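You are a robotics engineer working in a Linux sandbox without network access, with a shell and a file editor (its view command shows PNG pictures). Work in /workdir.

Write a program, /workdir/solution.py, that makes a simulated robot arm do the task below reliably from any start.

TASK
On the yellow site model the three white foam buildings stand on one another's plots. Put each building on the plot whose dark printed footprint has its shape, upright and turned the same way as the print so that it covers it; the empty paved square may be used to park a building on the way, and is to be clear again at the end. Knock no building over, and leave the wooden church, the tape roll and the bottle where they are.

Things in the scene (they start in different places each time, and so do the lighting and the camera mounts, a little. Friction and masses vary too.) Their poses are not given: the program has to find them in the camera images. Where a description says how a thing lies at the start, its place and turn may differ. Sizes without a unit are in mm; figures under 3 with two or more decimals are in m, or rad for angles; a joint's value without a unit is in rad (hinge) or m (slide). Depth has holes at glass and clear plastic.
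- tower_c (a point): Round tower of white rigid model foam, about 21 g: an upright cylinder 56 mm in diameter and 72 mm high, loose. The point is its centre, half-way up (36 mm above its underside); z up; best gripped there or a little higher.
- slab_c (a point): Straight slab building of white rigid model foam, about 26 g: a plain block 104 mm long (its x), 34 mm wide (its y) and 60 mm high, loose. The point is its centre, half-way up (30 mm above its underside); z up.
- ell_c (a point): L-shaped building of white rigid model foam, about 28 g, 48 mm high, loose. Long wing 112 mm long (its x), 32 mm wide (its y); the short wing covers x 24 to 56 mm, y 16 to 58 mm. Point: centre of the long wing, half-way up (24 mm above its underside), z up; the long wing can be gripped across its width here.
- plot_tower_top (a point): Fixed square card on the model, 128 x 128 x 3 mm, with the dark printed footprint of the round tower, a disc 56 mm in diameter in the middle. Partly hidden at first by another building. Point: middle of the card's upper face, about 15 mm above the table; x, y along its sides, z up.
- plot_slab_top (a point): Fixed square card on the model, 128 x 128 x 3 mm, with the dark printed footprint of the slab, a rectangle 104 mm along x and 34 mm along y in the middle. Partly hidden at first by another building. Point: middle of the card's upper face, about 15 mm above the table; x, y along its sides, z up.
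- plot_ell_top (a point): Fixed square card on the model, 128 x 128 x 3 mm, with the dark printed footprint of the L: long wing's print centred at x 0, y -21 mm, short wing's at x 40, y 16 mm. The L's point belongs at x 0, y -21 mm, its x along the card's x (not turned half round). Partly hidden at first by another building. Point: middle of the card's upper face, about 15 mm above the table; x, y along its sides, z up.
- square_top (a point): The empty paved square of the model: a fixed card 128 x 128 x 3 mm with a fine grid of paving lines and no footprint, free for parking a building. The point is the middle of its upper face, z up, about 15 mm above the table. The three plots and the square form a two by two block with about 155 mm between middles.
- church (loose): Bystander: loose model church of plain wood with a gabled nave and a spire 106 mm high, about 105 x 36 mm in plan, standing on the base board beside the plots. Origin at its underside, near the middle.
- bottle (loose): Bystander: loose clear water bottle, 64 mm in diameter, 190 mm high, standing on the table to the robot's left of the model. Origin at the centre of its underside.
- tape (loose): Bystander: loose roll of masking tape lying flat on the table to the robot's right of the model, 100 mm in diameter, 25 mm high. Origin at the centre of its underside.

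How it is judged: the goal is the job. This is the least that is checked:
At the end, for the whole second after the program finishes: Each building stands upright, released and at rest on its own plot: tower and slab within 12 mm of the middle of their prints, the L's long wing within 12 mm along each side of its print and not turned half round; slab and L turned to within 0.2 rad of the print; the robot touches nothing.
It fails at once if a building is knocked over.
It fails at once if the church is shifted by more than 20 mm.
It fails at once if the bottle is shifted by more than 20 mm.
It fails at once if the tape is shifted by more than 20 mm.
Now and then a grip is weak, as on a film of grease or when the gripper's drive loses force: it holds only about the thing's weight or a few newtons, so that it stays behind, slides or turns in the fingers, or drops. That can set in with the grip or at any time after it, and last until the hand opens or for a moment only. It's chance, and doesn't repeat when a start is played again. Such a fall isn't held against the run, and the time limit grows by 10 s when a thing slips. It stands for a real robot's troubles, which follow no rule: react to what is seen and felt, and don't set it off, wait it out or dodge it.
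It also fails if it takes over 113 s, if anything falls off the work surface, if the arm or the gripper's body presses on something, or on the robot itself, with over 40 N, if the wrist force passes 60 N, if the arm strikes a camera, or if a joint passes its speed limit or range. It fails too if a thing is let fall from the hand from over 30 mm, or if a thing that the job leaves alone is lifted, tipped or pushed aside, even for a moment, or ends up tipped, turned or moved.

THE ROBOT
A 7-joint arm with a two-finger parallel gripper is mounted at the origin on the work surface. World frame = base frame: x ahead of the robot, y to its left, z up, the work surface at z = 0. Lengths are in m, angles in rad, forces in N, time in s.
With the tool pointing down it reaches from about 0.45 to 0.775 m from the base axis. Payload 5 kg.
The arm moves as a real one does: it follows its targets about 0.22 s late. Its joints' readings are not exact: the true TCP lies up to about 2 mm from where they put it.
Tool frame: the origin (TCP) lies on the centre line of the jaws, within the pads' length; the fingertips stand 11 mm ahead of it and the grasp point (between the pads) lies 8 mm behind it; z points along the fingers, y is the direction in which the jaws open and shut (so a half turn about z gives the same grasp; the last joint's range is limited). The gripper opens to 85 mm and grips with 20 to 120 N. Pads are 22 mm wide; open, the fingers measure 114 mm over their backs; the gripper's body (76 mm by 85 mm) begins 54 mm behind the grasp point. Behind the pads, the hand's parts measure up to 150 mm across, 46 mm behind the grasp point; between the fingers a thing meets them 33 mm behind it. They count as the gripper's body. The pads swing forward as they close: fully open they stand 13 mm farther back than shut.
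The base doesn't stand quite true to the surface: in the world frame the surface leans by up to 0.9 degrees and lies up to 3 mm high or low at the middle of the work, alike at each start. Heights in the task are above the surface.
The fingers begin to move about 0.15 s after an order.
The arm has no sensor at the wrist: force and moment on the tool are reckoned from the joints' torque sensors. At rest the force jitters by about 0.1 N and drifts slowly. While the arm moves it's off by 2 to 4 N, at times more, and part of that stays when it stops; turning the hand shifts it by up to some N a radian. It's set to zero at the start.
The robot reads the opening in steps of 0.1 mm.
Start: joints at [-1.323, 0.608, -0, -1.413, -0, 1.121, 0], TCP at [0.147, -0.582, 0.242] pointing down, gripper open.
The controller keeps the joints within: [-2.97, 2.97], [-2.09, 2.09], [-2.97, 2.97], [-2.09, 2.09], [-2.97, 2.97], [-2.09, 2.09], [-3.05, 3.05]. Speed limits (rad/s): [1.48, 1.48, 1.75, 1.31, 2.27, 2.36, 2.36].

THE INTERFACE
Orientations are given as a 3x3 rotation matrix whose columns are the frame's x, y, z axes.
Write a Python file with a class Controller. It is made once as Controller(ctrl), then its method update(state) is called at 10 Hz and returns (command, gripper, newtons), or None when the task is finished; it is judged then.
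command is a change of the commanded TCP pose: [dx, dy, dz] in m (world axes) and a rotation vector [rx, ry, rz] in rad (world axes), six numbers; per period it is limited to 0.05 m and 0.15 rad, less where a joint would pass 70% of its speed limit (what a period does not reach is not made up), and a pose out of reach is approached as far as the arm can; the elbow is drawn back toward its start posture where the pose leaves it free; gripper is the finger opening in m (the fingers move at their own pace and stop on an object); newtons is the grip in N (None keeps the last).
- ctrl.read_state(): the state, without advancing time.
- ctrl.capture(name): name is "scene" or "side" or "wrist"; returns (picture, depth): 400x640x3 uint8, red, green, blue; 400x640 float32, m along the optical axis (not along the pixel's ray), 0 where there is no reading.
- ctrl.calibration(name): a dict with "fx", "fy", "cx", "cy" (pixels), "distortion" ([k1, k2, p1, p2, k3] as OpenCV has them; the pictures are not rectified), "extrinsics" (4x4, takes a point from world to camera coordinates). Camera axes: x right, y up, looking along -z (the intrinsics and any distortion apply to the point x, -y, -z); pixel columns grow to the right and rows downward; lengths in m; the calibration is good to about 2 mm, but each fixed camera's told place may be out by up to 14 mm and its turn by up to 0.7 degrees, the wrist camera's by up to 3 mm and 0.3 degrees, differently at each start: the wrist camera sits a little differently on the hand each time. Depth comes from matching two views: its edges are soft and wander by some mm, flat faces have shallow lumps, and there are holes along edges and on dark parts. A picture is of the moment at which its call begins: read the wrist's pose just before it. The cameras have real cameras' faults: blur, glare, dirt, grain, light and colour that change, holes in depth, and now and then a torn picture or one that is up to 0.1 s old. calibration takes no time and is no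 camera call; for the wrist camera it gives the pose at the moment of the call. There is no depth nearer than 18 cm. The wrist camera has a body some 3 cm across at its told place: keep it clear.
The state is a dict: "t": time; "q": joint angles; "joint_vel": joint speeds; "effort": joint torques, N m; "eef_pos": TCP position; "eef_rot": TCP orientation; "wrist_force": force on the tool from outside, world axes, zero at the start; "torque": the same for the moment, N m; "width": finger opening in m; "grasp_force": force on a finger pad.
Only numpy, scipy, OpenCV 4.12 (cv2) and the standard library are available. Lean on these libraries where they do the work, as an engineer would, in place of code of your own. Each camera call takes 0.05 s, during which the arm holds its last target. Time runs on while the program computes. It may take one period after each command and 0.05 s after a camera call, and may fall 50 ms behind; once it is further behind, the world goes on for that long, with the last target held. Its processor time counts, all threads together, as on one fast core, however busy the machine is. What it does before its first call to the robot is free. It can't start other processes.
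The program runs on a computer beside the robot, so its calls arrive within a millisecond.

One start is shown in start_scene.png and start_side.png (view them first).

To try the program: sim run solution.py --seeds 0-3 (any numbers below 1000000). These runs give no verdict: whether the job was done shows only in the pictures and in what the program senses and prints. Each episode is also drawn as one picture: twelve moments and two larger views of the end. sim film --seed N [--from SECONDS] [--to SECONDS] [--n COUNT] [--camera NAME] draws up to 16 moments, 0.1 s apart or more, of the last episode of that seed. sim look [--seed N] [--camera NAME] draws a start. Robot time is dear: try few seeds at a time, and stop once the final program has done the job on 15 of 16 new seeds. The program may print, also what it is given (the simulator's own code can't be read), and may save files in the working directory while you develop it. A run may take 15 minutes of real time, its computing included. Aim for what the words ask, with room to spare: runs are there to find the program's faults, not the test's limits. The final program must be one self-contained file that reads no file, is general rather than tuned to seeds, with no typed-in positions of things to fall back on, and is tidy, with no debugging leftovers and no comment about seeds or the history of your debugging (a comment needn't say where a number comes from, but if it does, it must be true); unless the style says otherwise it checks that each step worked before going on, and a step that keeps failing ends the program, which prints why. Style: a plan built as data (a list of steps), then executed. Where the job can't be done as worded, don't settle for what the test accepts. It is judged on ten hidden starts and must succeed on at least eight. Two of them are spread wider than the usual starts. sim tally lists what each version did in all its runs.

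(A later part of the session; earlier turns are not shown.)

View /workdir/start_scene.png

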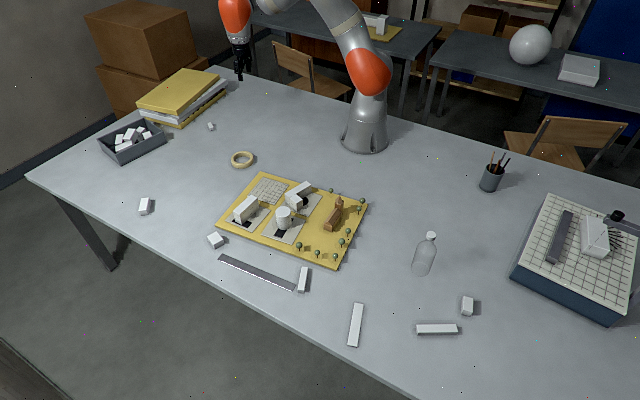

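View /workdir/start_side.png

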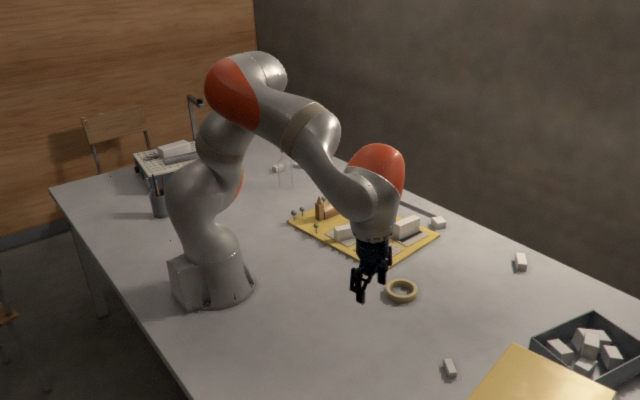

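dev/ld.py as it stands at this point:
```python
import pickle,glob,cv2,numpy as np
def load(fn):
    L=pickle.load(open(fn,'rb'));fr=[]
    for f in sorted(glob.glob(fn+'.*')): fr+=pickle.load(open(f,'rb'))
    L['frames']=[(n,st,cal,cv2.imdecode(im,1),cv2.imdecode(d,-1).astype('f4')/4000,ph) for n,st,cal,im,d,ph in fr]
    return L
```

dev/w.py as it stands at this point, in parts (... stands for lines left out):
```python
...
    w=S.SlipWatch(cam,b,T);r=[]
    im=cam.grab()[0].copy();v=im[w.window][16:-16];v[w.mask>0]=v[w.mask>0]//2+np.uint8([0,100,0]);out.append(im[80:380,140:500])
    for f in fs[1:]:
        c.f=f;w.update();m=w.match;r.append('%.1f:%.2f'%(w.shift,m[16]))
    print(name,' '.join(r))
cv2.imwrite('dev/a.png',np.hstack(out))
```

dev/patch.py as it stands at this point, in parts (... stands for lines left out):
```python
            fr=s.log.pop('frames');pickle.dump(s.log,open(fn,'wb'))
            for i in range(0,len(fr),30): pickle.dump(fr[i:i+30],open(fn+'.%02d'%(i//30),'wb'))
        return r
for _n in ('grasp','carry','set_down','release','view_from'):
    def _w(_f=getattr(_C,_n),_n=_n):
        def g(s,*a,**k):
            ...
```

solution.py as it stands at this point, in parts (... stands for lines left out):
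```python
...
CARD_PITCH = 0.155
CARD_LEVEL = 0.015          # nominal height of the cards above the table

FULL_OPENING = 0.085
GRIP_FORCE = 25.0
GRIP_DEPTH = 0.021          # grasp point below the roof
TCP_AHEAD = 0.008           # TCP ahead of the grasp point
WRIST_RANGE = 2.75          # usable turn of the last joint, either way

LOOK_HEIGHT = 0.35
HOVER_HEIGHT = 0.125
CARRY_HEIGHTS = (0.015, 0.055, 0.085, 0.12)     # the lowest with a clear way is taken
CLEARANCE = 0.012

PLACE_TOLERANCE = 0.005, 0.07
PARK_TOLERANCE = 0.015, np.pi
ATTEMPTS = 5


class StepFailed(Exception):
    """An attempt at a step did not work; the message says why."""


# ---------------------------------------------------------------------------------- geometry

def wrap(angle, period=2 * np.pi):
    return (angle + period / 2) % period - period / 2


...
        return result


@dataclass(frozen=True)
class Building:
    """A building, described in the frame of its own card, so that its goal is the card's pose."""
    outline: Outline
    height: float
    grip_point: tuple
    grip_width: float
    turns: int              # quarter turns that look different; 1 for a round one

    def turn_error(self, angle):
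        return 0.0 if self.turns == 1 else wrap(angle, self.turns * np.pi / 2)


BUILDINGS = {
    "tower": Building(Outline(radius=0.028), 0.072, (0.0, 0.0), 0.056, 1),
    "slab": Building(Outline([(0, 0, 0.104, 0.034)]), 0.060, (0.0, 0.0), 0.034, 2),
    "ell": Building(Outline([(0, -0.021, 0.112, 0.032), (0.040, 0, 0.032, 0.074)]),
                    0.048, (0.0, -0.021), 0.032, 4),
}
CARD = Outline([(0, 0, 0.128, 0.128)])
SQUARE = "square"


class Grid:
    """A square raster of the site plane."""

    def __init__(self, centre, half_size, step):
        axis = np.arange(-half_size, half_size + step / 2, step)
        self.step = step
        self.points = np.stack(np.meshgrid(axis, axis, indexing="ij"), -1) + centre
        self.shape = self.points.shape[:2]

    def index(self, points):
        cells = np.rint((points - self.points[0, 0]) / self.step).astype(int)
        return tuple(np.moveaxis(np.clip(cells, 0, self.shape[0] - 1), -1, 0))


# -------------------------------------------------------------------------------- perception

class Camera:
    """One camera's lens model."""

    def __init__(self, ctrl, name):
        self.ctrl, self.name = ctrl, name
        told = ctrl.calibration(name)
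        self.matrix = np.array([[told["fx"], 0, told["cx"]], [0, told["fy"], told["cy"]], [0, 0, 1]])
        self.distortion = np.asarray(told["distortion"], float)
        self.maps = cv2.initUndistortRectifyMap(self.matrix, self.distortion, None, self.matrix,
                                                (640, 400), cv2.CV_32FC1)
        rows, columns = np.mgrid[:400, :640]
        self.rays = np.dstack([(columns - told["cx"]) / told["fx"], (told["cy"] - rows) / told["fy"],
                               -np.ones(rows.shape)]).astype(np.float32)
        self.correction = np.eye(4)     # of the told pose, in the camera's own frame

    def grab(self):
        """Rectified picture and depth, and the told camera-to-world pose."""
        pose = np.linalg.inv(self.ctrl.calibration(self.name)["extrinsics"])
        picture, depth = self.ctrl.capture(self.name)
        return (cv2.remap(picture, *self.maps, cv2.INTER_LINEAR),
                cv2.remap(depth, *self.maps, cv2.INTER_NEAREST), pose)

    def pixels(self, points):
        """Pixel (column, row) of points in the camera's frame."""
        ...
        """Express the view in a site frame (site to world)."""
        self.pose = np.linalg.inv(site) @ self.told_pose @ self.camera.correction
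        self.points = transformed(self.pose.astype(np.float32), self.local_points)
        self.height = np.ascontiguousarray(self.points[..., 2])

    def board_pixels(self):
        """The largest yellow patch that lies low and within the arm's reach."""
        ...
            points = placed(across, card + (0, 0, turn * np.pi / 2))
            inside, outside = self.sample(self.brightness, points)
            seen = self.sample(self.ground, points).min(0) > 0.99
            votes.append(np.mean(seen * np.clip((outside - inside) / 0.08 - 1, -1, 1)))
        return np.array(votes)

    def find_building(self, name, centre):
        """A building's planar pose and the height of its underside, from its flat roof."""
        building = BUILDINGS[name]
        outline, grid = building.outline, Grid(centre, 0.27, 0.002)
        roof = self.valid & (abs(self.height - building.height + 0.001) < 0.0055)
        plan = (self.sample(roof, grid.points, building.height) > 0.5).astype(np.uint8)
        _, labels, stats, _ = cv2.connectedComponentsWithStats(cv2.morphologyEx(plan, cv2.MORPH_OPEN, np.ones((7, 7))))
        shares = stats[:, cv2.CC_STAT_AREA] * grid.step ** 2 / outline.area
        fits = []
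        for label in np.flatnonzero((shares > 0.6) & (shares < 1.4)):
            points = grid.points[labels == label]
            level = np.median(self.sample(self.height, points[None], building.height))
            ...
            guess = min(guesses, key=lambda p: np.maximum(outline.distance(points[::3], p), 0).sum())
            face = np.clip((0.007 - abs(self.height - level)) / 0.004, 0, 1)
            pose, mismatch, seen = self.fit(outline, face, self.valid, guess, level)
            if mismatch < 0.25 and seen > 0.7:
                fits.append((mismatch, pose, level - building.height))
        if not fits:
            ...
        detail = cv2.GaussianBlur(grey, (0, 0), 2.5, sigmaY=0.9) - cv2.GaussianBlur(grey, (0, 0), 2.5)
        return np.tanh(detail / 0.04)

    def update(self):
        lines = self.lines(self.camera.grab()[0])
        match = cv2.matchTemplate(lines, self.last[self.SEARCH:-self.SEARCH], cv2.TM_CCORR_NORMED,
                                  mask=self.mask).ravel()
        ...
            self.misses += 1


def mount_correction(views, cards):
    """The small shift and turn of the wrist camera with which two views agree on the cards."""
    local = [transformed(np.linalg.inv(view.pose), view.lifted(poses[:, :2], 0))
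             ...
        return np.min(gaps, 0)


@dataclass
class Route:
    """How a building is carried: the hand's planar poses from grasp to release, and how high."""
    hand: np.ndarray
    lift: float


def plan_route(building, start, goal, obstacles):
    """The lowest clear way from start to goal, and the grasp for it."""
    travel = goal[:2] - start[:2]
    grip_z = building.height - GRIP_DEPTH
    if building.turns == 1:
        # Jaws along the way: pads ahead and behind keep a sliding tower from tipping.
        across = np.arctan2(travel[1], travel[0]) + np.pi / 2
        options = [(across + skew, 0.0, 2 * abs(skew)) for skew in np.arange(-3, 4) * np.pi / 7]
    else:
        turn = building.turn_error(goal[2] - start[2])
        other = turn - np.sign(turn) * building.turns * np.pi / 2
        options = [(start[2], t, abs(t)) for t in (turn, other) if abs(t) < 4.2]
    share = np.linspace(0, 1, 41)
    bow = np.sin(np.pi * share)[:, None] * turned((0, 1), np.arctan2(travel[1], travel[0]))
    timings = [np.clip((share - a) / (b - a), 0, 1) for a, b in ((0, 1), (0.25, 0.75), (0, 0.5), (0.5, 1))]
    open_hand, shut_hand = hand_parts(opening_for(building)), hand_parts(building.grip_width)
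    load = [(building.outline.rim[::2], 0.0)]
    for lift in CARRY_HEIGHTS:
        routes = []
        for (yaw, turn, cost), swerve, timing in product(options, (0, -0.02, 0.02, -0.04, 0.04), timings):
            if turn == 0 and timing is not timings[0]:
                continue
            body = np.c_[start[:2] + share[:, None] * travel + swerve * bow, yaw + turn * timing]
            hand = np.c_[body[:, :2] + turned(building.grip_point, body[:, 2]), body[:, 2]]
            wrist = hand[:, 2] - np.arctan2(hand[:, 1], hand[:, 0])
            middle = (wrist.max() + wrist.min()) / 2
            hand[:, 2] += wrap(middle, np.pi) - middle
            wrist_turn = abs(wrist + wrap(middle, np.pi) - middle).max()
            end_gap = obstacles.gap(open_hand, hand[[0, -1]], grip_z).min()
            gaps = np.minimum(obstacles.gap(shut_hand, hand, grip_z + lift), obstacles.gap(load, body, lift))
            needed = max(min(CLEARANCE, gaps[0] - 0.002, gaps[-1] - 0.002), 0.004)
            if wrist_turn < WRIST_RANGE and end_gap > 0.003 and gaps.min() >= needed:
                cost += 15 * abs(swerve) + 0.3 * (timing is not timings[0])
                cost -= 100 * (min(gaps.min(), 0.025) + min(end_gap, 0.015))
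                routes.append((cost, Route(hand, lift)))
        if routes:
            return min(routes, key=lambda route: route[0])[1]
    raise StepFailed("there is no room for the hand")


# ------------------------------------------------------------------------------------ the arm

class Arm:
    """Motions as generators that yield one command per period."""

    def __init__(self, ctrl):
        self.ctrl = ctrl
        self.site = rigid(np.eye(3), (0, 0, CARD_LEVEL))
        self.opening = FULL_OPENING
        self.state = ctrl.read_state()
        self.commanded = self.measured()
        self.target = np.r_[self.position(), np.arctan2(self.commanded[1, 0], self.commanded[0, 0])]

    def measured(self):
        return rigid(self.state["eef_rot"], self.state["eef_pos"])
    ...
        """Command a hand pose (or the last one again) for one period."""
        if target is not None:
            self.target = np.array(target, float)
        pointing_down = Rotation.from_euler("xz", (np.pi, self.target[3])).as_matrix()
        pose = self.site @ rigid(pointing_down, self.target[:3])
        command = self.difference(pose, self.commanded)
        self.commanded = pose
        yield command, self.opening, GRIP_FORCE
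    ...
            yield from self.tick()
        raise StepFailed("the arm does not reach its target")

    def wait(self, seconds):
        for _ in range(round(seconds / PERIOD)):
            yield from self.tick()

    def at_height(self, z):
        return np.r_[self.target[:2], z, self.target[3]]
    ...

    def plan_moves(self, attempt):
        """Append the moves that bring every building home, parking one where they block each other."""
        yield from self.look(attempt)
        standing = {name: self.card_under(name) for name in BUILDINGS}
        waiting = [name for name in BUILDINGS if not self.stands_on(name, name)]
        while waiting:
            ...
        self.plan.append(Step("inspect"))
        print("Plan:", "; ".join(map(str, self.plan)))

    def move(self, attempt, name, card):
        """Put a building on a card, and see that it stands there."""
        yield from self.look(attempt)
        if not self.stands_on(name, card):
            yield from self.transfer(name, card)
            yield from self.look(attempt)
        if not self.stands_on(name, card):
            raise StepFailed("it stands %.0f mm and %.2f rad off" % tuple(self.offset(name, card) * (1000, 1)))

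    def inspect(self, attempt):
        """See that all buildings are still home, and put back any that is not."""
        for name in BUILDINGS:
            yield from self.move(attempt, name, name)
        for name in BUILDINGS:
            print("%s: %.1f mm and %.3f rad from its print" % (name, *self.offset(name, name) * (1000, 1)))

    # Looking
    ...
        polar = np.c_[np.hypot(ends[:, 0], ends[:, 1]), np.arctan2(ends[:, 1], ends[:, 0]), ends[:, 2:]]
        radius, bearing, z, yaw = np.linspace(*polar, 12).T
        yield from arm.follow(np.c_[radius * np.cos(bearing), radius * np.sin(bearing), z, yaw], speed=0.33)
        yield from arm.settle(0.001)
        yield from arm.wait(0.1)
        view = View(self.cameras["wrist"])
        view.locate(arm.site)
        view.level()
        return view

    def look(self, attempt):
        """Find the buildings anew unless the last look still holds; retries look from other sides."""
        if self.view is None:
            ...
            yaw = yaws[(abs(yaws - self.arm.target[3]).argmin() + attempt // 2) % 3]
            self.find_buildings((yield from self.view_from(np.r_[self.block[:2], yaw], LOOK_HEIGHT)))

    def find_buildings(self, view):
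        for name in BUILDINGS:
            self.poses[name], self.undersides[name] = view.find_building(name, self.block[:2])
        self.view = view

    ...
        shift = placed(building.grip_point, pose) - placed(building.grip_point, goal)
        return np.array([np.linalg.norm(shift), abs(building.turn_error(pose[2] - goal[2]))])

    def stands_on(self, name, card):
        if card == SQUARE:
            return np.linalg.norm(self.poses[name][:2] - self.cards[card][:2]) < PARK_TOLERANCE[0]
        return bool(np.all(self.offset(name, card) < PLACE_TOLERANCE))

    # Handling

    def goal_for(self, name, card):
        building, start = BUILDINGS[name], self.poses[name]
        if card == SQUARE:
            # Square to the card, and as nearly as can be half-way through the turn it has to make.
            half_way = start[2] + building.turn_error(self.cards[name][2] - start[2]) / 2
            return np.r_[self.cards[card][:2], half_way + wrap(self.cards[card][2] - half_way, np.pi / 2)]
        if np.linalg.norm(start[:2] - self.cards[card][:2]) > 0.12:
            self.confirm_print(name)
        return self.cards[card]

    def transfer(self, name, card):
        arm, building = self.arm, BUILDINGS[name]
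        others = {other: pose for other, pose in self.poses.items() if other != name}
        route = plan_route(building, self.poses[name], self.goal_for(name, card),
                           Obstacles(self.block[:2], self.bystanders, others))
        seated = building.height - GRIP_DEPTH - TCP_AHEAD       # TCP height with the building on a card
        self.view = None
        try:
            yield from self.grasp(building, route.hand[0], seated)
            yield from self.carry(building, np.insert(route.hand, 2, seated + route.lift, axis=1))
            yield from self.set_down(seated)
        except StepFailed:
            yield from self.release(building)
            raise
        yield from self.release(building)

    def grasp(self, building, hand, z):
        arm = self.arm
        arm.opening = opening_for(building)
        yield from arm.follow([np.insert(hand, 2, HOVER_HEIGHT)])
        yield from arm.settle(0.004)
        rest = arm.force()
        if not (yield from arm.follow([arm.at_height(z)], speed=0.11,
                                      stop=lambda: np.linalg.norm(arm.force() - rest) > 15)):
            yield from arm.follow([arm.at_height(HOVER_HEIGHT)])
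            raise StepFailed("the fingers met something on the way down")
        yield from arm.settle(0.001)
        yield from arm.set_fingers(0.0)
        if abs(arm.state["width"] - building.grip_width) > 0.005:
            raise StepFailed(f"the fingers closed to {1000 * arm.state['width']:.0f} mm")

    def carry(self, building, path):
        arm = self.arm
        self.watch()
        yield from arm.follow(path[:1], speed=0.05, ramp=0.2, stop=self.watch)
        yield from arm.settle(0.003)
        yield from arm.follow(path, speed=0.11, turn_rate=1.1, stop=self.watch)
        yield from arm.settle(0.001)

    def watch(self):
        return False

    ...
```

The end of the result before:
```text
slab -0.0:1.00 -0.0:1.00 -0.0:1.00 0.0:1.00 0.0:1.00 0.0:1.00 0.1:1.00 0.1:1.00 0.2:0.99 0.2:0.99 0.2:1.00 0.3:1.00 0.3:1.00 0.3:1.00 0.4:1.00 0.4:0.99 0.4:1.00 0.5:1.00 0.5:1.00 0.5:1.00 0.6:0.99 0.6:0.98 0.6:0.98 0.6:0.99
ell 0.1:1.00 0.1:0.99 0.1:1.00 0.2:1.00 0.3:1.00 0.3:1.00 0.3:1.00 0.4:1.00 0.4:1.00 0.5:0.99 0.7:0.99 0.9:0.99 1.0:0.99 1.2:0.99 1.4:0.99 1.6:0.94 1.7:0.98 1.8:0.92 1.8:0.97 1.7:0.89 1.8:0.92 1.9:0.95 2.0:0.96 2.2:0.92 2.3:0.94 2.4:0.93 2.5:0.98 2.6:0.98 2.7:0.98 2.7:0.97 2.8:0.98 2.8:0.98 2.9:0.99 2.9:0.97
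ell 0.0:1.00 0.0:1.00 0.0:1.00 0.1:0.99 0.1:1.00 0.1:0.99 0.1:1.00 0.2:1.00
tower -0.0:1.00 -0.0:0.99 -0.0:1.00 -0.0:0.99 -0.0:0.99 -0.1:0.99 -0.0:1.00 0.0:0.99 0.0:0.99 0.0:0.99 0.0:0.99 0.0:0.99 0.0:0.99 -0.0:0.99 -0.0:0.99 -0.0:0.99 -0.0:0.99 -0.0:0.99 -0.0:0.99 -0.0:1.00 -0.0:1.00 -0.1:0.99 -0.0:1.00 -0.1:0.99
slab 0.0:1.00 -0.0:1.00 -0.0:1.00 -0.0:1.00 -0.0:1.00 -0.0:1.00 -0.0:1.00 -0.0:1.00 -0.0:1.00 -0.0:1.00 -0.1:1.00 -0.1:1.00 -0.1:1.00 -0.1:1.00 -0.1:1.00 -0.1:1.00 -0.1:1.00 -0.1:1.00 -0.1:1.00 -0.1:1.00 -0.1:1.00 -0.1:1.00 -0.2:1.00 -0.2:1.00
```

```bash
cd /workdir; python3 - <<'E'
s=open('solution.py').read()
def rep(a,b):
    global s
    assert s.count(a)==1,(s.count(a),a); s=s.replace(a,b)
def between(a,b,new):
    global s
    i=s.index(a); j=s.index(b,i) if b else len(s); s=s[:i]+new+s[j:]
between('    def update(self):\n        lines','def mount_correction(','''    def match(self, lines):
        """Where the last picture's lines lie in these, in pixels, and how alike they are."""
        scores = cv2.matchTemplate(lines, self.last[self.SEARCH:-self.SEARCH], cv2.TM_CCORR_NORMED,
                                   mask=self.mask).ravel()
        best = 1 + int(scores[1:-1].argmax())
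        before, peak, after = scores[best - 1:best + 2]
        return best + 0.5 * (before - after) / min(before - 2 * peak + after, -1e-6), peak

    def update(self):
        lines = self.lines(self.camera.grab()[0])
        row, likeness = self.match(lines)
        step = row - self.match(self.last)[0]
        if likeness > 0.7 and abs(step) < 2.5:
            self.shift += step
            self.last, self.misses = lines, 0
        else:
            self.misses += 1

    @property
    def slipped(self):
        return abs(self.shift) > 4 or self.misses >= 2

    @property
    def steady(self):
        return abs(self.shift) < 1.5 and self.misses == 0


''')
between('FULL_OPENING = 0.085','class StepFailed','''FULL_OPENING = 0.085
GRIP_FORCE = 20.0
WEAK_GRIP = 1.0             # pad force below which a building cannot be relied on to stay held
TOUCH_FORCE = 3.5
GRIP_DEPTH = 0.021          # grasp point below the roof
TCP_AHEAD = 0.008           # TCP ahead of the grasp point
HAND_LENGTH = 0.29          # from the wrist's centre to the TCP
INNER_REACH = 0.416         # nearest the wrist's centre comes to the base axis
WRIST_RANGE = 2.9           # usable turn of the last joint, either way

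LOOK_HEIGHT = 0.35
HOVER_HEIGHT = 0.14
CARRY_HEIGHTS = (0.015, 0.055, 0.085, 0.12)     # the lowest with a clear way is taken
CLEARANCE = 0.012
CREEP_STEP = 0.0003         # per period; the arm is stiff, so it must land slowly

PLACE_TOLERANCE = 0.005, 0.07       # a building farther from its print is put down again
LATE_TOLERANCE = 0.009, 0.15        # the same, once there is little time left for that
LATE = 85.0
PARK_TOLERANCE = 0.015
ATTEMPTS = 6


''')
rep('''        self.height = np.ascontiguousarray(self.points[..., 2])
''','''        self.plane = np.zeros(3)
        self.height = np.ascontiguousarray(self.points[..., 2])
''')
rep('''    def find_building(self, name, centre):''','''    def find_building(self, name, centre, radius):''')
rep("Grid(centre, 0.27, 0.002)","Grid(centre, radius, 0.002)")
rep("view.find_building(name, self.block[:2])","view.find_building(name, self.block[:2], 0.27)")
rep("if mismatch < 0.25 and seen > 0.7:","if mismatch < 0.25 and seen > 0.6:")
rep("(shares > 0.6)","(shares > 0.55)")
between('@dataclass\nclass Route','# ------------------------------------------------------------------------------------ the arm','''@dataclass
class Route:
    """How a building is carried: the hand's planar poses from grasp to release, and how high."""
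    hand: np.ndarray
    lift: float
    complete: bool          # False if part of the turn is left for another grasp


def lean(points):
    """The angle by which the hand must lean for the TCP to reach points close to the base."""
    return np.maximum(INNER_REACH - np.hypot(points[..., 0], points[..., 1]), 0) / HAND_LENGTH


def grasp_options(building, start, goal):
    """Ways to hold and turn a building, as (yaw at the grasp, turn, whether that is all of it, cost)."""
    if building.turns == 1:
        # Jaws along the way are best: pads ahead and behind keep a sliding tower from tipping.
        across = np.arctan2(goal[1] - start[1], goal[0] - start[0]) + np.pi / 2
        return [(across + skew, 0.0, True, 2 * abs(skew)) for skew in np.arange(-3, 4) * np.pi / 7]
    turn = building.turn_error(goal[2] - start[2])
    other_way = turn - np.sign(turn) * building.turns * np.pi / 2
    options = [(start[2], t, True, abs(t)) for t in (turn, other_way) if abs(t) < 4.2]
    if abs(turn) > 2:
        # The last joint cannot make every half turn in one go.
        options.append((start[2], 0.75 * turn, False, 20))
    return options


def plan_route(building, start, goal, obstacles):
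    """The lowest clear way from start to goal, and the grasp for it."""
    travel = goal[:2] - start[:2]
    grip_z = building.height - GRIP_DEPTH
    share = np.linspace(0, 1, 41)
    bow = np.sin(np.pi * share)[:, None] * turned((0, 1), np.arctan2(travel[1], travel[0]))
    timings = [np.clip((share - a) / (b - a), 0, 1) for a, b in ((0, 1), (0.25, 0.75), (0, 0.5), (0.5, 1))]
    open_hand, shut_hand = hand_parts(opening_for(building)), hand_parts(building.grip_width)
    load = [(building.outline.rim[::2], 0.0)]
    ways = list(product(grasp_options(building, start, goal), (0, -0.02, 0.02, -0.04, 0.04), timings))
    for lift in CARRY_HEIGHTS:
        routes = []
        for (yaw, turn, complete, cost), swerve, timing in ways:
            if turn == 0 and timing is not timings[0]:
                continue
            body = np.c_[start[:2] + share[:, None] * travel + swerve * bow, yaw + turn * timing]
            hand = np.c_[body[:, :2] + turned(building.grip_point, body[:, 2]), body[:, 2]]
            wrist = hand[:, 2] - np.arctan2(hand[:, 1], hand[:, 0])
            half_turns = np.pi * np.round((wrist.max() + wrist.min()) / (2 * np.pi))
            hand[:, 2] -= half_turns
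            end_gap = obstacles.gap(open_hand, hand[[0, -1]], grip_z).min()
            gaps = np.minimum(obstacles.gap(shut_hand, hand, grip_z + lift), obstacles.gap(load, body, lift))
            needed = max(min(CLEARANCE, gaps[0] - 0.002, gaps[-1] - 0.002), 0.004)
            if abs(wrist - half_turns).max() < WRIST_RANGE and end_gap > 0.003 and gaps.min() >= needed:
                cost += 15 * abs(swerve) + 0.3 * (timing is not timings[0]) + 20 * lean(hand).max()
                cost -= 100 * (min(gaps.min(), 0.025) + min(end_gap, 0.015))
                routes.append((cost, Route(hand, lift, complete)))
        if routes:
            return min(routes, key=lambda route: route[0])[1]
    raise StepFailed("there is no room for the hand")


''')
rep('''        pointing_down = Rotation.from_euler("xz", (np.pi, self.target[3])).as_matrix()
        pose = self.site @ rigid(pointing_down, self.target[:3])
''','''        x, y, _, yaw = self.target
        leaning = Rotation.from_rotvec(lean(self.target) * np.array((-y, x, 0)) / np.hypot(x, y))
        pose = self.site @ rigid((leaning * Rotation.from_euler("xz", (np.pi, yaw))).as_matrix(), self.target[:3])
''')
between('    def move(self','    def inspect','''    def move(self, attempt, name, card):
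        """Put a building on a card, and see that it stands there."""
        yield from self.look()
        for _ in range(2):
            if self.stands_on(name, card):
                return
            route = self.route_for(name, card)
            yield from self.transfer(name, route)
            yield from self.look()
            if route.complete:
                break
        if not self.stands_on(name, card):
            raise StepFailed("it stands %.0f mm and %.2f rad off" % tuple(self.offset(name, card) * (1000, 1)))

''')
rep("        yield from self.look(attempt)\n        standing","        yield from self.look()\n        standing")
between('    def look(self','    def find_buildings','''    def look(self):
        """Find the buildings anew unless the last look still holds; a repeated look is from another side."""
        if self.view is None:
            yaws = self.block[2] + np.pi / 2 * np.arange(-1, 2)
            side = abs(yaws - self.arm.target[3]).argmin() + int(self.arm.target[2] > HOVER_HEIGHT + 0.1)
            self.find_buildings((yield from self.view_from(np.r_[self.block[:2], yaws[side % 3]], LOOK_HEIGHT)))

''')
rep('''        yield from arm.settle(0.001)
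        yield from arm.wait(0.1)
        view = View(self.cameras["wrist"])
        view.locate(arm.site)
        view.level()
        return view
''','''        view = yield from self.view_at_rest()
        view.level()
        return view

    def view_at_rest(self):
        yield from self.arm.settle(0.001)
        yield from self.arm.wait(0.1)
        view = View(self.cameras["wrist"])
        view.locate(self.arm.site)
        return view
''')
between('    def stands_on',None,'''    def stands_on(self, name, card):
        if card == SQUARE:
            return np.linalg.norm(self.poses[name][:2] - self.cards[card][:2]) < PARK_TOLERANCE
        tolerance = PLACE_TOLERANCE if self.arm.state["t"] < LATE else LATE_TOLERANCE
        return bool(np.all(self.offset(name, card) < tolerance))

    # Handling

    def route_for(self, name, card):
        building, start = BUILDINGS[name], self.poses[name]
        if card == SQUARE:
            # Square to the card, and as nearly as can be half-way through the turn it has to make.
            half_way = start[2] + building.turn_error(self.cards[name][2] - start[2]) / 2
            goal = np.r_[self.cards[card][:2], half_way + wrap(self.cards[card][2] - half_way, np.pi / 2)]
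        else:
            if np.linalg.norm(start[:2] - self.cards[card][:2]) > 0.12:
                self.confirm_print(name)
            goal = self.cards[card]
        others = {other: pose for other, pose in self.poses.items() if other != name}
        return plan_route(building, start, goal, Obstacles(self.block[:2], self.bystanders, others))

    def transfer(self, name, route):
        """Pick a building up and put it down at the route's end, or on the way if it slips."""
        arm, building = self.arm, BUILDINGS[name]
        seated = building.height - GRIP_DEPTH - TCP_AHEAD       # TCP height with the building on a card
        self.view = None
        hand = yield from self.approach(name, route.hand)
        yield from self.grasp(building, seated + self.undersides[name])
        watch = SlipWatch(self.cameras["wrist"], building, self.held_pose(name, hand[0]))
        held = yield from self.carry(building, np.insert(hand, 2, seated + route.lift, axis=1), route.lift, watch)
        if arm.state["width"] > building.grip_width / 2:
            # A building that has moved in the fingers may meet the card early.
            early = 0.003 + 0.06 * lean(hand[[0, -1]]).sum() if held and watch.steady else 0.04
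            yield from self.set_down(seated, early)
            yield from arm.set_fingers(opening_for(building) if held else building.grip_width + 0.014)
        yield from self.withdraw()
        if not held:
            raise StepFailed("it slipped in the fingers")

    def approach(self, name, hand):
        """Hover over a building; returns the hand's route, corrected by a look from close by."""
        building, expected = BUILDINGS[name], self.poses[name]
        self.arm.opening = opening_for(building)
        yield from self.arm.follow([np.insert(hand[0], 2, HOVER_HEIGHT)])
        view = yield from self.view_at_rest()
        seen, _ = view.find_building(name, expected[:2], 0.1)
        turn = building.turn_error(seen[2] - expected[2])
        shift = placed(building.grip_point, seen) - placed(building.grip_point, expected)
        if np.linalg.norm(shift) > 0.012 or abs(turn) > 0.15:
            raise StepFailed(f"from close by, the {name} is not where it was seen")
        # The shift is an error of the view from above, which the goal shares; the turn is not.
        self.poses[name] = seen
        return hand + np.c_[np.tile(shift, (len(hand), 1)), np.linspace(turn, 0, len(hand))], 

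    def grasp(self, building, z):
        pass
''')
between('    def transfer(self',None,'''    def transfer(self, name, route):
        """Pick a building up and put it down at the route's end, or on the way if it slips."""
        arm, building = self.arm, BUILDINGS[name]
        seated = building.height - GRIP_DEPTH - TCP_AHEAD       # TCP height with the building on a card
        self.view = None
        hand = yield from self.approach(name, route.hand)
        yield from self.grasp(building, np.insert(hand[0], 2, seated + self.undersides[name]))
        x, y, yaw = self.poses[name]
        standing = rigid(Rotation.from_euler("z", yaw).as_matrix(), (x, y, self.undersides[name]))
        watch = SlipWatch(self.cameras["wrist"], building, arm.site @ standing)
        held = yield from self.carry(building, np.insert(hand, 2, seated + route.lift, axis=1), route.lift, watch)
        if arm.state["width"] > building.grip_width / 2:
            # A building that has moved in the fingers may meet the card early.
            early = 0.003 + 0.06 * lean(hand[[0, -1]]).sum() if held and watch.steady else 0.04
            yield from self.set_down(seated, early)
            yield from arm.set_fingers(opening_for(building) if held else building.grip_width + 0.014)
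        yield from self.withdraw()
        if not held:
            raise StepFailed("it slipped in the fingers")

    def approach(self, name, hand):
        """Hover over a building; returns the hand's route, corrected by a look from close by."""
        building, expected = BUILDINGS[name], self.poses[name]
        self.arm.opening = opening_for(building)
        yield from self.arm.follow([np.insert(hand[0], 2, HOVER_HEIGHT)])
        view = yield from self.view_at_rest()
        seen, _ = view.find_building(name, expected[:2], 0.1)
        turn = building.turn_error(seen[2] - expected[2])
        shift = placed(building.grip_point, seen) - placed(building.grip_point, expected)
        if np.linalg.norm(shift) > 0.012 or abs(turn) > 0.15:
            raise StepFailed(f"from close by, the {name} is not where it was seen")
        self.poses[name] = seen
        # The shift is an error of the view from above, which the goal shares; the turn is not.
        return hand + np.c_[np.tile(shift, (len(hand), 1)), np.linspace(turn, 0, len(hand))]

    def grasp(self, building, pose):
        arm, rest = self.arm, self.arm.force()
        path = [np.r_[pose[:2], HOVER_HEIGHT - 0.02, pose[3]], pose]
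        if not (yield from arm.follow(path, speed=0.12, stop=lambda: np.linalg.norm(arm.force() - rest) > 15)):
            yield from self.withdraw()
            raise StepFailed("the fingers met something on the way down")
        yield from arm.settle(0.001)
        yield from arm.set_fingers(0.0)
        width = arm.state["width"]
        if abs(width - building.grip_width) > 0.005:
            yield from arm.set_fingers(opening_for(building))
            yield from self.withdraw()
            raise StepFailed(f"the fingers closed to {1000 * width:.0f} mm")

    def carry(self, building, path, lift, watch):
        """Lift and carry while watching the building; returns False if it is no longer well held."""
        arm = self.arm

        def slipping():
            watch.update()
            return (watch.slipped or arm.state["grasp_force"] < WEAK_GRIP
                    or abs(arm.state["width"] - building.grip_width) > 0.005)

        def must_stop():
            # Only a low route has free ground under it all the way.
            return slipping() and lift == CARRY_HEIGHTS[0]

        yield from arm.follow([path[0] - (0, 0, lift - CARRY_HEIGHTS[0], 0)], speed=0.06, ramp=0.2)
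        yield from arm.settle(0.003)
        held = not any([slipping(), slipping()][1:])
        if held:
            held = yield from arm.follow(path, speed=0.12, turn_rate=1.25, stop=must_stop)
        if held:
            yield from arm.settle(0.001)
            return not slipping()
        yield from arm.tick(np.r_[arm.position()[:2], arm.target[2:]])
        yield from arm.settle(0.001)
        return False

    def set_down(self, z, early):
        """Lower the hand to height z, creeping the last part, unless the building is felt to land before."""
        arm = self.arm
        if arm.target[2] > z + early:
            yield from arm.follow([arm.at_height(z + early)], speed=0.06, ramp=0.2)
            yield from arm.settle(0.0006)
        forces = [arm.force()[2]]
        while arm.position()[2] > z + 0.0006 and len(forces) < 200:
            yield from arm.tick(arm.at_height(max(arm.target[2] - CREEP_STEP, z + 0.0002)))
            forces.append(arm.force()[2])
            if forces[-1] - min(forces[-8:]) > TOUCH_FORCE:
                # A step back, overdone for one period to stop the lagging arm quickly.
                touched = arm.position()[2]
                yield from arm.tick(arm.at_height(touched + 0.0015))
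                yield from arm.tick(arm.at_height(touched + 0.0003))
                return

    def withdraw(self):
        yield from self.arm.follow([self.arm.at_height(HOVER_HEIGHT)], speed=0.2)
''')
rep('''        yield from arm.follow([path[0] - (0, 0, lift - CARRY_HEIGHTS[0], 0)], speed=0.06, ramp=0.2)
        yield from arm.settle(0.003)
        held = not any([slipping(), slipping()][1:])
        if held:
            held = yield from arm.follow(path, speed=0.12, turn_rate=1.25, stop=must_stop)
        if held:
            yield from arm.settle(0.001)
            return not slipping()
        yield from arm.tick(np.r_[arm.position()[:2], arm.target[2:]])
        yield from arm.settle(0.001)
        return False
''','''        held = ((yield from arm.follow(path[:1], speed=0.06, ramp=0.2, stop=slipping))
                and (yield from arm.wait(0.2, stop=slipping))
                and (yield from arm.follow(path, speed=0.12, stop=must_stop)))
        if not held:
            yield from arm.tick(np.r_[arm.position(), arm.target[3]])
        yield from arm.settle(0.001)
        return held and not slipping()
''')
rep('''    def wait(self, seconds):
        for _ in range(round(seconds / PERIOD)):
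            yield from self.tick()
''','''    def wait(self, seconds, stop=None):
        """Hold still. Returns False if stop() ended the wait early."""
        for _ in range(round(seconds / PERIOD)):
            yield from self.tick()
            if stop and stop():
                return False
        return True
''')
rep("(outside - inside) / 0.08 - 1","(outside - inside) / 0.1 - 1")
open('solution.py','w').write(s)
s=open('dev/w.py').read()
s=s.replace("m=w.match;r.append('%.1f:%.2f'%(w.shift,m[16]))","r.append('%.1f:%d'%(w.shift,w.misses))")
open('dev/w.py','w').write(s)
E
python3 dev/w.py dev/r_47532.pkl
cat > dev/p1.py <<'E'
def _carry(s,b,path,lift,w,_f=Controller.carry):
    tr=[];u=w.update
    def up():
        u();tr.append((w.shift,w.misses,s.arm.state['grasp_force']))
    w.update=up
    r=yield from _f(s,b,path,lift,w)
    a=np.array(tr);print('     held',r,'lift',lift,'max shift %.1f misses %d min grip %.1f'%(abs(a[:,0]).max(),a[:,1].max(),a[:,2].min()))
    if not r: print('     ',a.round(1).tolist()[-8:])
    return r
Controller.carry=_carry
def _ap(s,n,h,_f=Controller.approach):
    r=yield from _f(s,n,h); print('   close look',((r-h)[0]*1e3).round(1)); return r
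Controller.approach=_ap
E
sed -i "s/'set_down','release'/'set_down','withdraw','approach'/" dev/patch.py
cat solution.py dev/patch.py dev/p1.py > dev/run.py; rm dev/r_*; sim run dev/run.py --seeds 1-4
```

```text
slab 0.0:0 -0.0:0 -0.0:0 0.0:0 -0.0:0 0.0:0 0.0:0 0.0:0 0.1:0 0.1:0 0.1:0 0.1:0 0.1:0 0.1:0 0.1:0 0.2:0 0.2:0 0.2:0 0.2:0 0.2:0 0.2:0 0.2:0 0.3:0 0.3:0
ell 0.0:0 -0.0:0 -0.0:0 -0.0:0 -0.0:0 -0.0:0 -0.0:0 -0.0:0 -0.1:0 0.0:0 0.1:0 0.2:0 0.3:0 0.4:0 0.4:0 0.6:0 0.6:0 0.6:0 0.5:0 0.4:0 0.4:0 0.4:0 0.5:0 0.6:0 0.7:0 0.7:0 0.7:0 0.7:0 0.6:0 0.6:0 0.6:0 0.5:0 0.5:0 0.4:0
ell -0.0:0 0.0:0 0.0:0 0.0:0 0.0:0 0.0:0 -0.0:0 0.0:0
tower -0.0:0 -0.0:0 -0.0:0 -0.0:0 -0.0:0 -0.0:0 -0.0:0 0.0:0 0.1:0 0.0:0 0.1:0 0.1:0 0.0:0 0.0:0 0.0:0 0.0:0 0.0:0 0.0:0 0.0:0 0.0:0 0.0:0 0.0:0 0.0:0 -0.0:0
slab 0.0:0 0.0:0 0.0:0 0.0:0 0.0:0 0.0:0 0.0:0 0.0:0 0.0:0 0.0:0 0.0:0 0.0:0 0.0:0 -0.0:0 0.0:0 0.0:0 0.0:0 -0.0:0 -0.0:0 -0.0:0 -0.0:0 -0.0:0 -0.0:0 -0.0:0
seed 1: ran (65.43 s, 1.08 s of it while the program computed)
  peaks (forces smoothed over 0.04 s; joint_speed as a share of its limit): {'wrist_N': 7.95, 'joint_speed': 0.49}
  printed:
      0.1 s  find_board: done
      6.3 s  survey: done
    Plan: move slab square; move ell ell; move tower tower; move slab slab; inspect
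      6.3 s  plan_moves: done
       close look [-2.   1.6 14.4]
       carry ('carry', 11.3, ['slab']) width 0.0338 grip 20.0 q7 -0.24 [[0.403, 0.154, 0.046, 0.737], [0.476, 0.171, 0.046, 0.438], [0.548, 0.187, 0.046, 0.139]]
         held True lift 0.015 max shift 0.1 misses 0 min grip 19.9
     20.2 s  move slab square: done
       close look [-1.9 -2.5 -4.4]
       carry ('carry', 25.6, ['ell']) width 0.0318 grip 19.5 q7 2.26 [[0.427, 0.018, 0.034, -2.482], [0.424, 0.056, 0.034, 0.169], [0.404, 0.132, 0.034, 0.172]]
         held True lift 0.015 max shift 0.4 misses 0 min grip 19.5
     36.8 s  move ell ell: done
       close look [ 0.3 -2.9  0. ]
       carry ('carry', 41.3, ['tower']) width 0.0555 grip 20.7 q7 1.42 [[0.578, 0.022, 0.058, -1.445], [0.502, 0.013, 0.058, -1.445], [0.427, 0.003, 0.058, -1.445]]
         held True lift 0.015 max shift 0.0 misses 0 min grip 20.9
     50.4 s  move tower tower: done
       close look [ 1.6  1.3 -3.2]
       carry ('carry', 54.8, ['slab']) width 0.0338 grip 20.6 q7 0.25 [[0.548, 0.188, 0.046, 0.137], [0.564, 0.113, 0.046, 0.16], [0.58, 0.039, 0.046, 0.182]]
         held True lift 0.015 max shift 0.0 misses 0 min grip 20.2
     63.7 s  move slab slab: done
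    tower: 3.1 mm and 0.000 rad from its print
    slab: 3.1 mm and 0.015 rad from its print
    ell: 2.7 mm and 0.002 rad from its print
     63.7 s  inspect: done
    /workdir/dev/r_47532.pkl
seed 2: ran (70.18 s, 1.03 s of it while the program computed)
  peaks (forces smoothed over 0.04 s; joint_speed as a share of its limit): {'wrist_N': 7.76, 'joint_speed': 0.52}
  printed:
      0.1 s  find_board: done
      6.2 s  survey: done
    Plan: move tower square; move slab slab; move ell ell; move tower tower; inspect
      6.2 s  plan_moves: done
       close look [1.5 0.6 0. ]
       carry ('carry', 11.9, ['tower']) width 0.0555 grip 20.8 q7 -1.41 [[0.586, -0.062, 0.058, 1.394], [0.516, -0.05, 0.058, 1.394], [0.447, -0.037, 0.058, 1.394]]
         held True lift 0.015 max shift 0.0 misses 0 min grip 21.0
     20.7 s  move tower square: done
       close look [-0.4 -1.1 15.5]
       carry ('carry', 25.4, ['slab']) width 0.0338 grip 20.2 q7 0.68 [[0.627, 0.089, 0.046, -0.614], [0.613, 0.012, 0.046, -0.42], [0.598, -0.065, 0.046, -0.225]]
         held True lift 0.015 max shift 0.1 misses 0 min grip 20.0
     34.3 s  move slab slab: done
       close look [-1.6  0.7  1.8]
       carry ('carry', 38.5, ['ell']) width 0.0318 grip 20.2 q7 -0.02 [[0.472, 0.099, 0.034, 0.25], [0.547, 0.082, 0.034, 0.051], [0.623, 0.067, 0.034, -0.148]]
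         held False lift 0.015 max shift 0.5 misses 0 min grip 0.5
          [[-0.0, 0.0, 2.0], [-0.5, 0.0, 0.5]]
     40.9 s  move ell ell: it slipped in the fingers
       close look [-1.5  0.9  7.4]
       carry ('carry', 46.6, ['ell']) width 0.0318 grip 21.2 q7 -0.04 [[0.472, 0.099, 0.034, 0.249], [0.547, 0.082, 0.034, 0.051], [0.623, 0.067, 0.034, -0.147]]
         held True lift 0.015 max shift 0.3 misses 0 min grip 20.8
     55.6 s  move ell ell: done
       close look [-1.2 -1.6  0. ]
       carry ('carry', 59.5, ['tower']) width 0.0555 grip 20.1 q7 0.01 [[0.448, -0.039, 0.058, -0.131], [0.458, 0.037, 0.058, -0.131], [0.468, 0.112, 0.058, -0.131]]
         held True lift 0.015 max shift 0.0 misses 0 min grip 20.6
     68.4 s  move tower tower: done
    tower: 2.1 mm and 0.000 rad from its print
    slab: 0.5 mm and 0.017 rad from its print
    ell: 1.5 mm and 0.004 rad from its print
     68.4 s  inspect: done
    /workdir/dev/r_54575.pkl
seed 3: ran (75.17 s, 0.97 s of it while the program computed)
  peaks (forces smoothed over 0.04 s; joint_speed as a share of its limit): {'wrist_N': 8.41, 'joint_speed': 0.51}
  printed:
      0.1 s  find_board: done
      5.8 s  survey: done
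    Plan: move slab square; move ell ell; move tower tower; move slab slab; inspect
      5.8 s  plan_moves: done
       close look [ 1.1  1.8 16.8]
       carry ('carry', 10.6, ['slab']) width 0.0338 grip 20.2 q7 -0.24 [[0.588, 0.03, 0.046, 0.351], [0.513, 0.024, 0.046, 0.173], [0.438, 0.019, 0.046, -0.005]]
         held True lift 0.015 max shift 0.2 misses 0 min grip 19.9
     19.7 s  move slab square: done
       close look [ 0.7 -2.1  4.5]
       carry ('carry', 23.9, ['ell']) width 0.0318 grip 20.3 q7 -0.23 [[0.589, -0.15, 0.034, -0.042], [0.608, -0.065, 0.034, -1.167], [0.605, 0.01, 0.034, -2.292]]
         held True lift 0.015 max shift 0.2 misses 0 min grip 19.9
       close look [ 1.4  2.1 14.1]
       carry ('carry', 39.0, ['ell']) width 0.0318 grip 20.2 q7 -0.75 [[0.607, 0.012, 0.034, 0.84], [0.6, 0.008, 0.034, 0.47], [0.592, 0.007, 0.034, 0.1]]
         held True lift 0.015 max shift 0.1 misses 0 min grip 19.9
     46.9 s  move ell ell: done
       close look [-2.4 -4.   0. ]
       carry ('carry', 51.3, ['tower']) width 0.0555 grip 20.0 q7 1.18 [[0.445, -0.127, 0.058, -1.62], [0.519, -0.131, 0.058, -1.62], [0.592, -0.134, 0.058, -1.62]]
         held True lift 0.015 max shift 0.1 misses 0 min grip 20.7
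     60.0 s  move tower tower: done
       close look [1.  1.5 0.5]
       carry ('carry', 64.4, ['slab']) width 0.0338 grip 20.8 q7 0.16 [[0.438, 0.02, 0.046, -0.006], [0.438, -0.057, 0.046, 0.012], [0.438, -0.134, 0.046, 0.029]]
         held True lift 0.015 max shift 0.0 misses 0 min grip 20.3
     73.5 s  move slab slab: done
    tower: 2.1 mm and 0.000 rad from its print
    slab: 4.3 mm and 0.003 rad from its print
    ell: 2.4 mm and 0.001 rad from its print
     73.5 s  inspect: done
    /workdir/dev/r_51127.pkl
seed 4: ran (60.53 s, 1.03 s of it while the program computed)
  peaks (forces smoothed over 0.04 s; joint_speed as a share of its limit): {'wrist_N': 7.67, 'joint_speed': 0.56}
  printed:
      0.1 s  find_board: done
      6.2 s  survey: done
    Plan: move ell square; move tower tower; move slab slab; move ell ell; inspect
      6.2 s  plan_moves: done
       close look [-0.2  1.  -6.1]
       carry ('carry', 10.9, ['ell']) width 0.0318 grip 20.3 q7 0.48 [[0.467, 0.145, 0.034, -0.115], [0.542, 0.134, 0.034, -0.134], [0.618, 0.122, 0.034, -0.152]]
         held True lift 0.015 max shift 0.0 misses 0 min grip 19.9
     19.9 s  move ell square: done
       close look [-0.6 -1.4  0. ]
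       carry ('carry', 23.9, ['tower']) width 0.0555 grip 19.8 q7 0.27 [[0.431, 0.023, 0.058, -0.255], [0.449, 0.093, 0.058, -0.255], [0.467, 0.163, 0.058, -0.255]]
         held True lift 0.015 max shift 0.1 misses 0 min grip 20.5
     32.7 s  move tower tower: done
       close look [ 0.4 -2.5  3.9]
       carry ('carry', 36.7, ['slab']) width 0.0338 grip 20.5 q7 0.48 [[0.593, -0.007, 0.046, -0.525], [0.517, 0.0, 0.046, -0.35], [0.44, 0.008, 0.046, -0.174]]
         held True lift 0.015 max shift 0.1 misses 0 min grip 20.1
     45.6 s  move slab slab: done
       close look [ -0.2   0.7 -16.8]
       carry ('carry', 49.7, ['ell']) width 0.0318 grip 20.2 q7 0.33 [[0.618, 0.123, 0.034, -0.142], [0.603, 0.046, 0.034, -0.166], [0.587, -0.031, 0.034, -0.19]]
         held True lift 0.015 max shift 0.0 misses 0 min grip 19.9
     58.7 s  move ell ell: done
    tower: 1.8 mm and 0.000 rad from its print
    slab: 1.9 mm and 0.000 rad from its print
    ell: 3.0 mm and 0.006 rad from its print
     58.7 s  inspect: done
    /workdir/dev/r_54350.pkl
seed 1 drawn, picture: /workdir/pics/film_14_1.png
seed 2 drawn, picture: /workdir/pics/film_14_2.png
seed 3 drawn, picture: /workdir/pics/film_14_3.png
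seed 4 drawn, picture: /workdir/pics/film_14_4.png
4 run
```

View /workdir/pics/film_14_3.png

```bash
cd /workdir; cat > dev/b.py <<'E'
import sys;sys.path[:0]=['dev','.']
from ld import *
import solution as S
np.set_printoptions(precision=1,suppress=True,linewidth=160)
class F:
    def calibration(s,n): return s.f[2]
    def capture(s,n): return s.f[3],s.f[4]
allr=[]
for fn in sorted(glob.glob('dev/r_*.pkl')):
    L=load(fn);c=F();print(fn)
    fs=[f for f in L['frames'] if f[5] and f[5][0] in('view_from','approach')]
    c.f=fs[0];cam=S.Camera(c,'wrist');cam.correction=L['corr'];cards=None
    for f in fs:
        c.f=f;v=S.View(cam);v.locate(L['site'])
        try: v.level()
        except S.StepFailed as e: print(e);continue
        if cards is None: cards=v.find_cards(v.board_pose()[:2]);mid=cards[:,:2].mean(0)
        if f[5][0]=='view_from':
            B={n:v.find_building(n,mid,.27)[0] for n in S.BUILDINGS};C=np.array([v.fit_card(x) for x in cards]);continue
        p=S.transformed(np.linalg.inv(L['site']),f[1]['eef_pos'])
        n=min(B,key=lambda n:np.linalg.norm(B[n][:2]-p[:2]));k=np.linalg.norm(C[:,:2]-p[:2],axis=1).argmin()
        b=v.find_building(n,B[n][:2],.1)[0]
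        cp,mm,seen=v.fit(S.CARD,v.cardness,v.ground,C[k])
        d=(b-B[n])[:2]*1e3;e=(cp-C[k])[:2]*1e3;allr.append(d-e)
        print('  ',n,'bld',d,round(S.BUILDINGS[n].turn_error(b[2]-B[n][2]),3),'card',e,round(mm,2),round(seen,2),'diff',d-e,'plane z',round(v.lifted(p[:2],0)[2]*1e3,1))
print(np.sqrt((np.array(allr)**2).sum(1).mean()))
E
python3 dev/b.py
```

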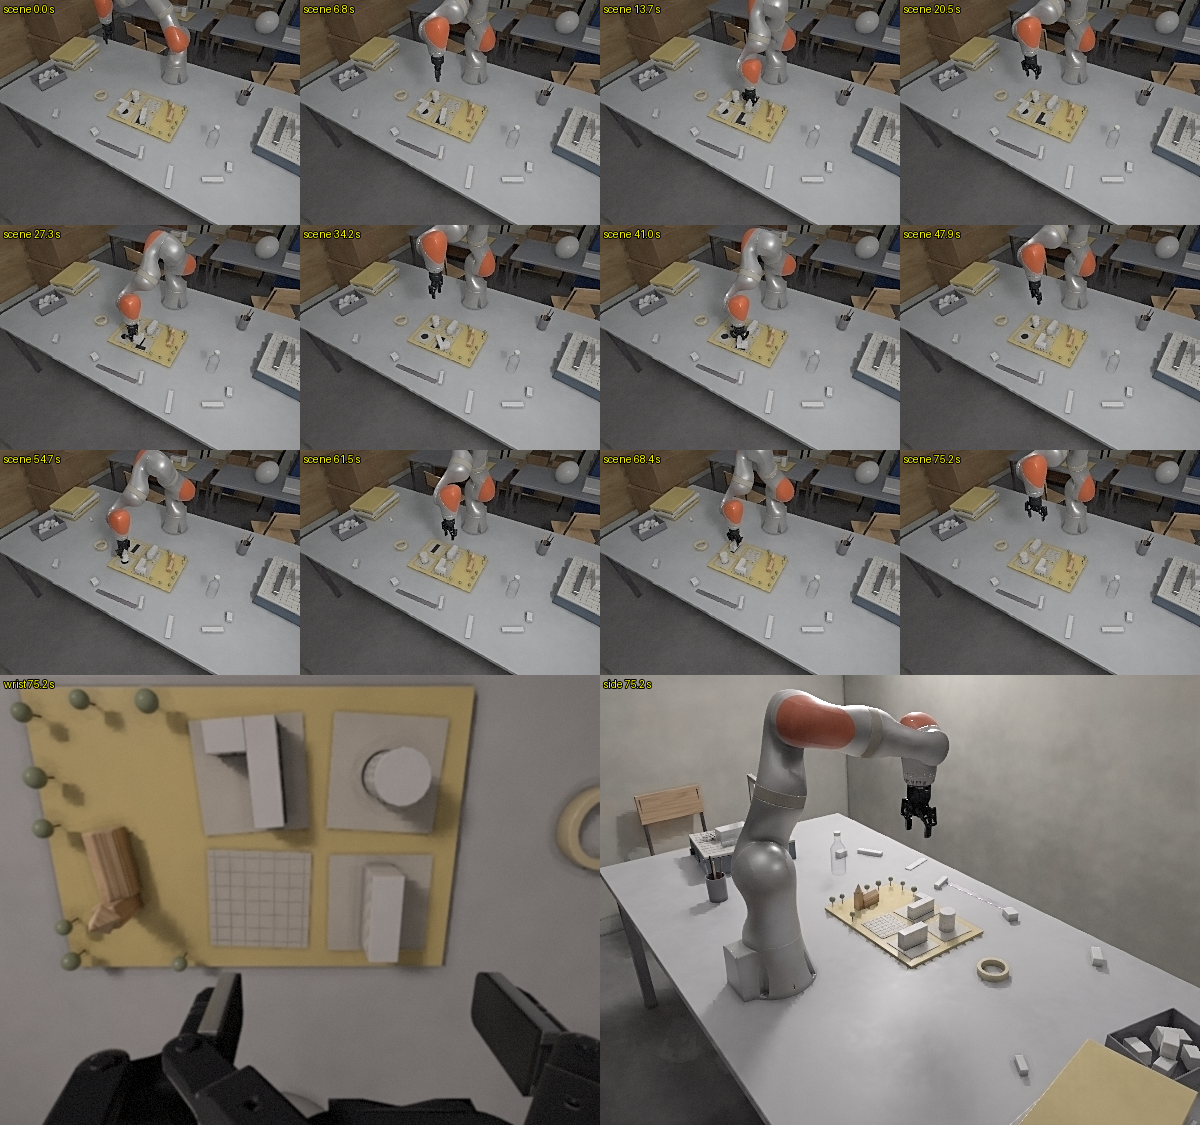

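```text
dev/r_47532.pkl
   slab bld [-2.1  1.6] 0.01 card [-0.4 -1. ] 0.03 0.84 diff [-1.7  2.6] plane z 0.0
   ell bld [-2.  -2.5] -0.002 card [ 0.1 -0.5] 0.03 0.82 diff [-2.2 -2.1] plane z 0.6
   tower bld [ 0.2 -2.9] 0.0 card [-0.2 -0.8] 0.03 0.95 diff [ 0.4 -2. ] plane z 0.3
   slab bld [1.6 1.3] -0.003 card [ 0.3 -0.7] 0.03 0.84 diff [1.3 2. ] plane z -0.2
dev/r_51127.pkl
   slab bld [1.1 1.8] 0.017 card [-0.5 -0.7] 0.03 0.86 diff [1.6 2.5] plane z 0.0
   ell bld [ 0.9 -2.1] 0.004 card [-0.2 -0.5] 0.03 0.74 diff [ 1.  -1.6] plane z 0.5
   ell bld [1.2 1.9] 0.014 card [-0.  -0.3] 0.03 0.73 diff [1.3 2.2] plane z -0.0
   tower bld [-2.3 -3.9] 0.0 card [-1.2 -1.1] 0.03 0.88 diff [-1.1 -2.8] plane z 0.7
   slab bld [1.1 1.5] 0.0 card [-0.2 -0.9] 0.03 0.82 diff [1.2 2.4] plane z 0.4
dev/r_54350.pkl
   ell bld [-0.  1.] -0.0 card [-0.  -0.7] 0.04 0.81 diff [-0.   1.7] plane z -0.4
   tower bld [-0.6 -1.3] 0.0 card [-0.2 -0.8] 0.04 0.87 diff [-0.4 -0.5] plane z -0.3
   slab bld [ 0.9 -2.8] 0.005 card [-0.3 -1. ] 0.03 0.84 diff [ 1.2 -1.8] plane z -0.1
   ell bld [0.2 0.7] -0.016 card [ 0.3 -0.5] 0.03 0.83 diff [-0.1  1.2] plane z -0.7
dev/r_54575.pkl
   tower bld [1.5 0.5] 0.0 card [ 0.9 -0.4] 0.08 0.92 diff [0.5 1. ] plane z -0.0
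   slab bld [-0.3 -1.2] 0.01 card [-1.7 -0.8] 0.03 0.85 diff [ 1.4 -0.4] plane z 0.1
   ell bld [-1.6  0.7] 0.001 card [-1.2 -0.2] 0.03 0.76 diff [-0.4  0.9] plane z 0.2
   ell bld [-1.6  0.9] 0.008 card [-0.8 -0.7] 0.08 0.76 diff [-0.9  1.5] plane z -0.1
   tower bld [-1.2 -1.6] 0.0 card [-0.5 -0.8] 0.03 0.91 diff [-0.6 -0.8] plane z 0.4
2.1265849389681986
```

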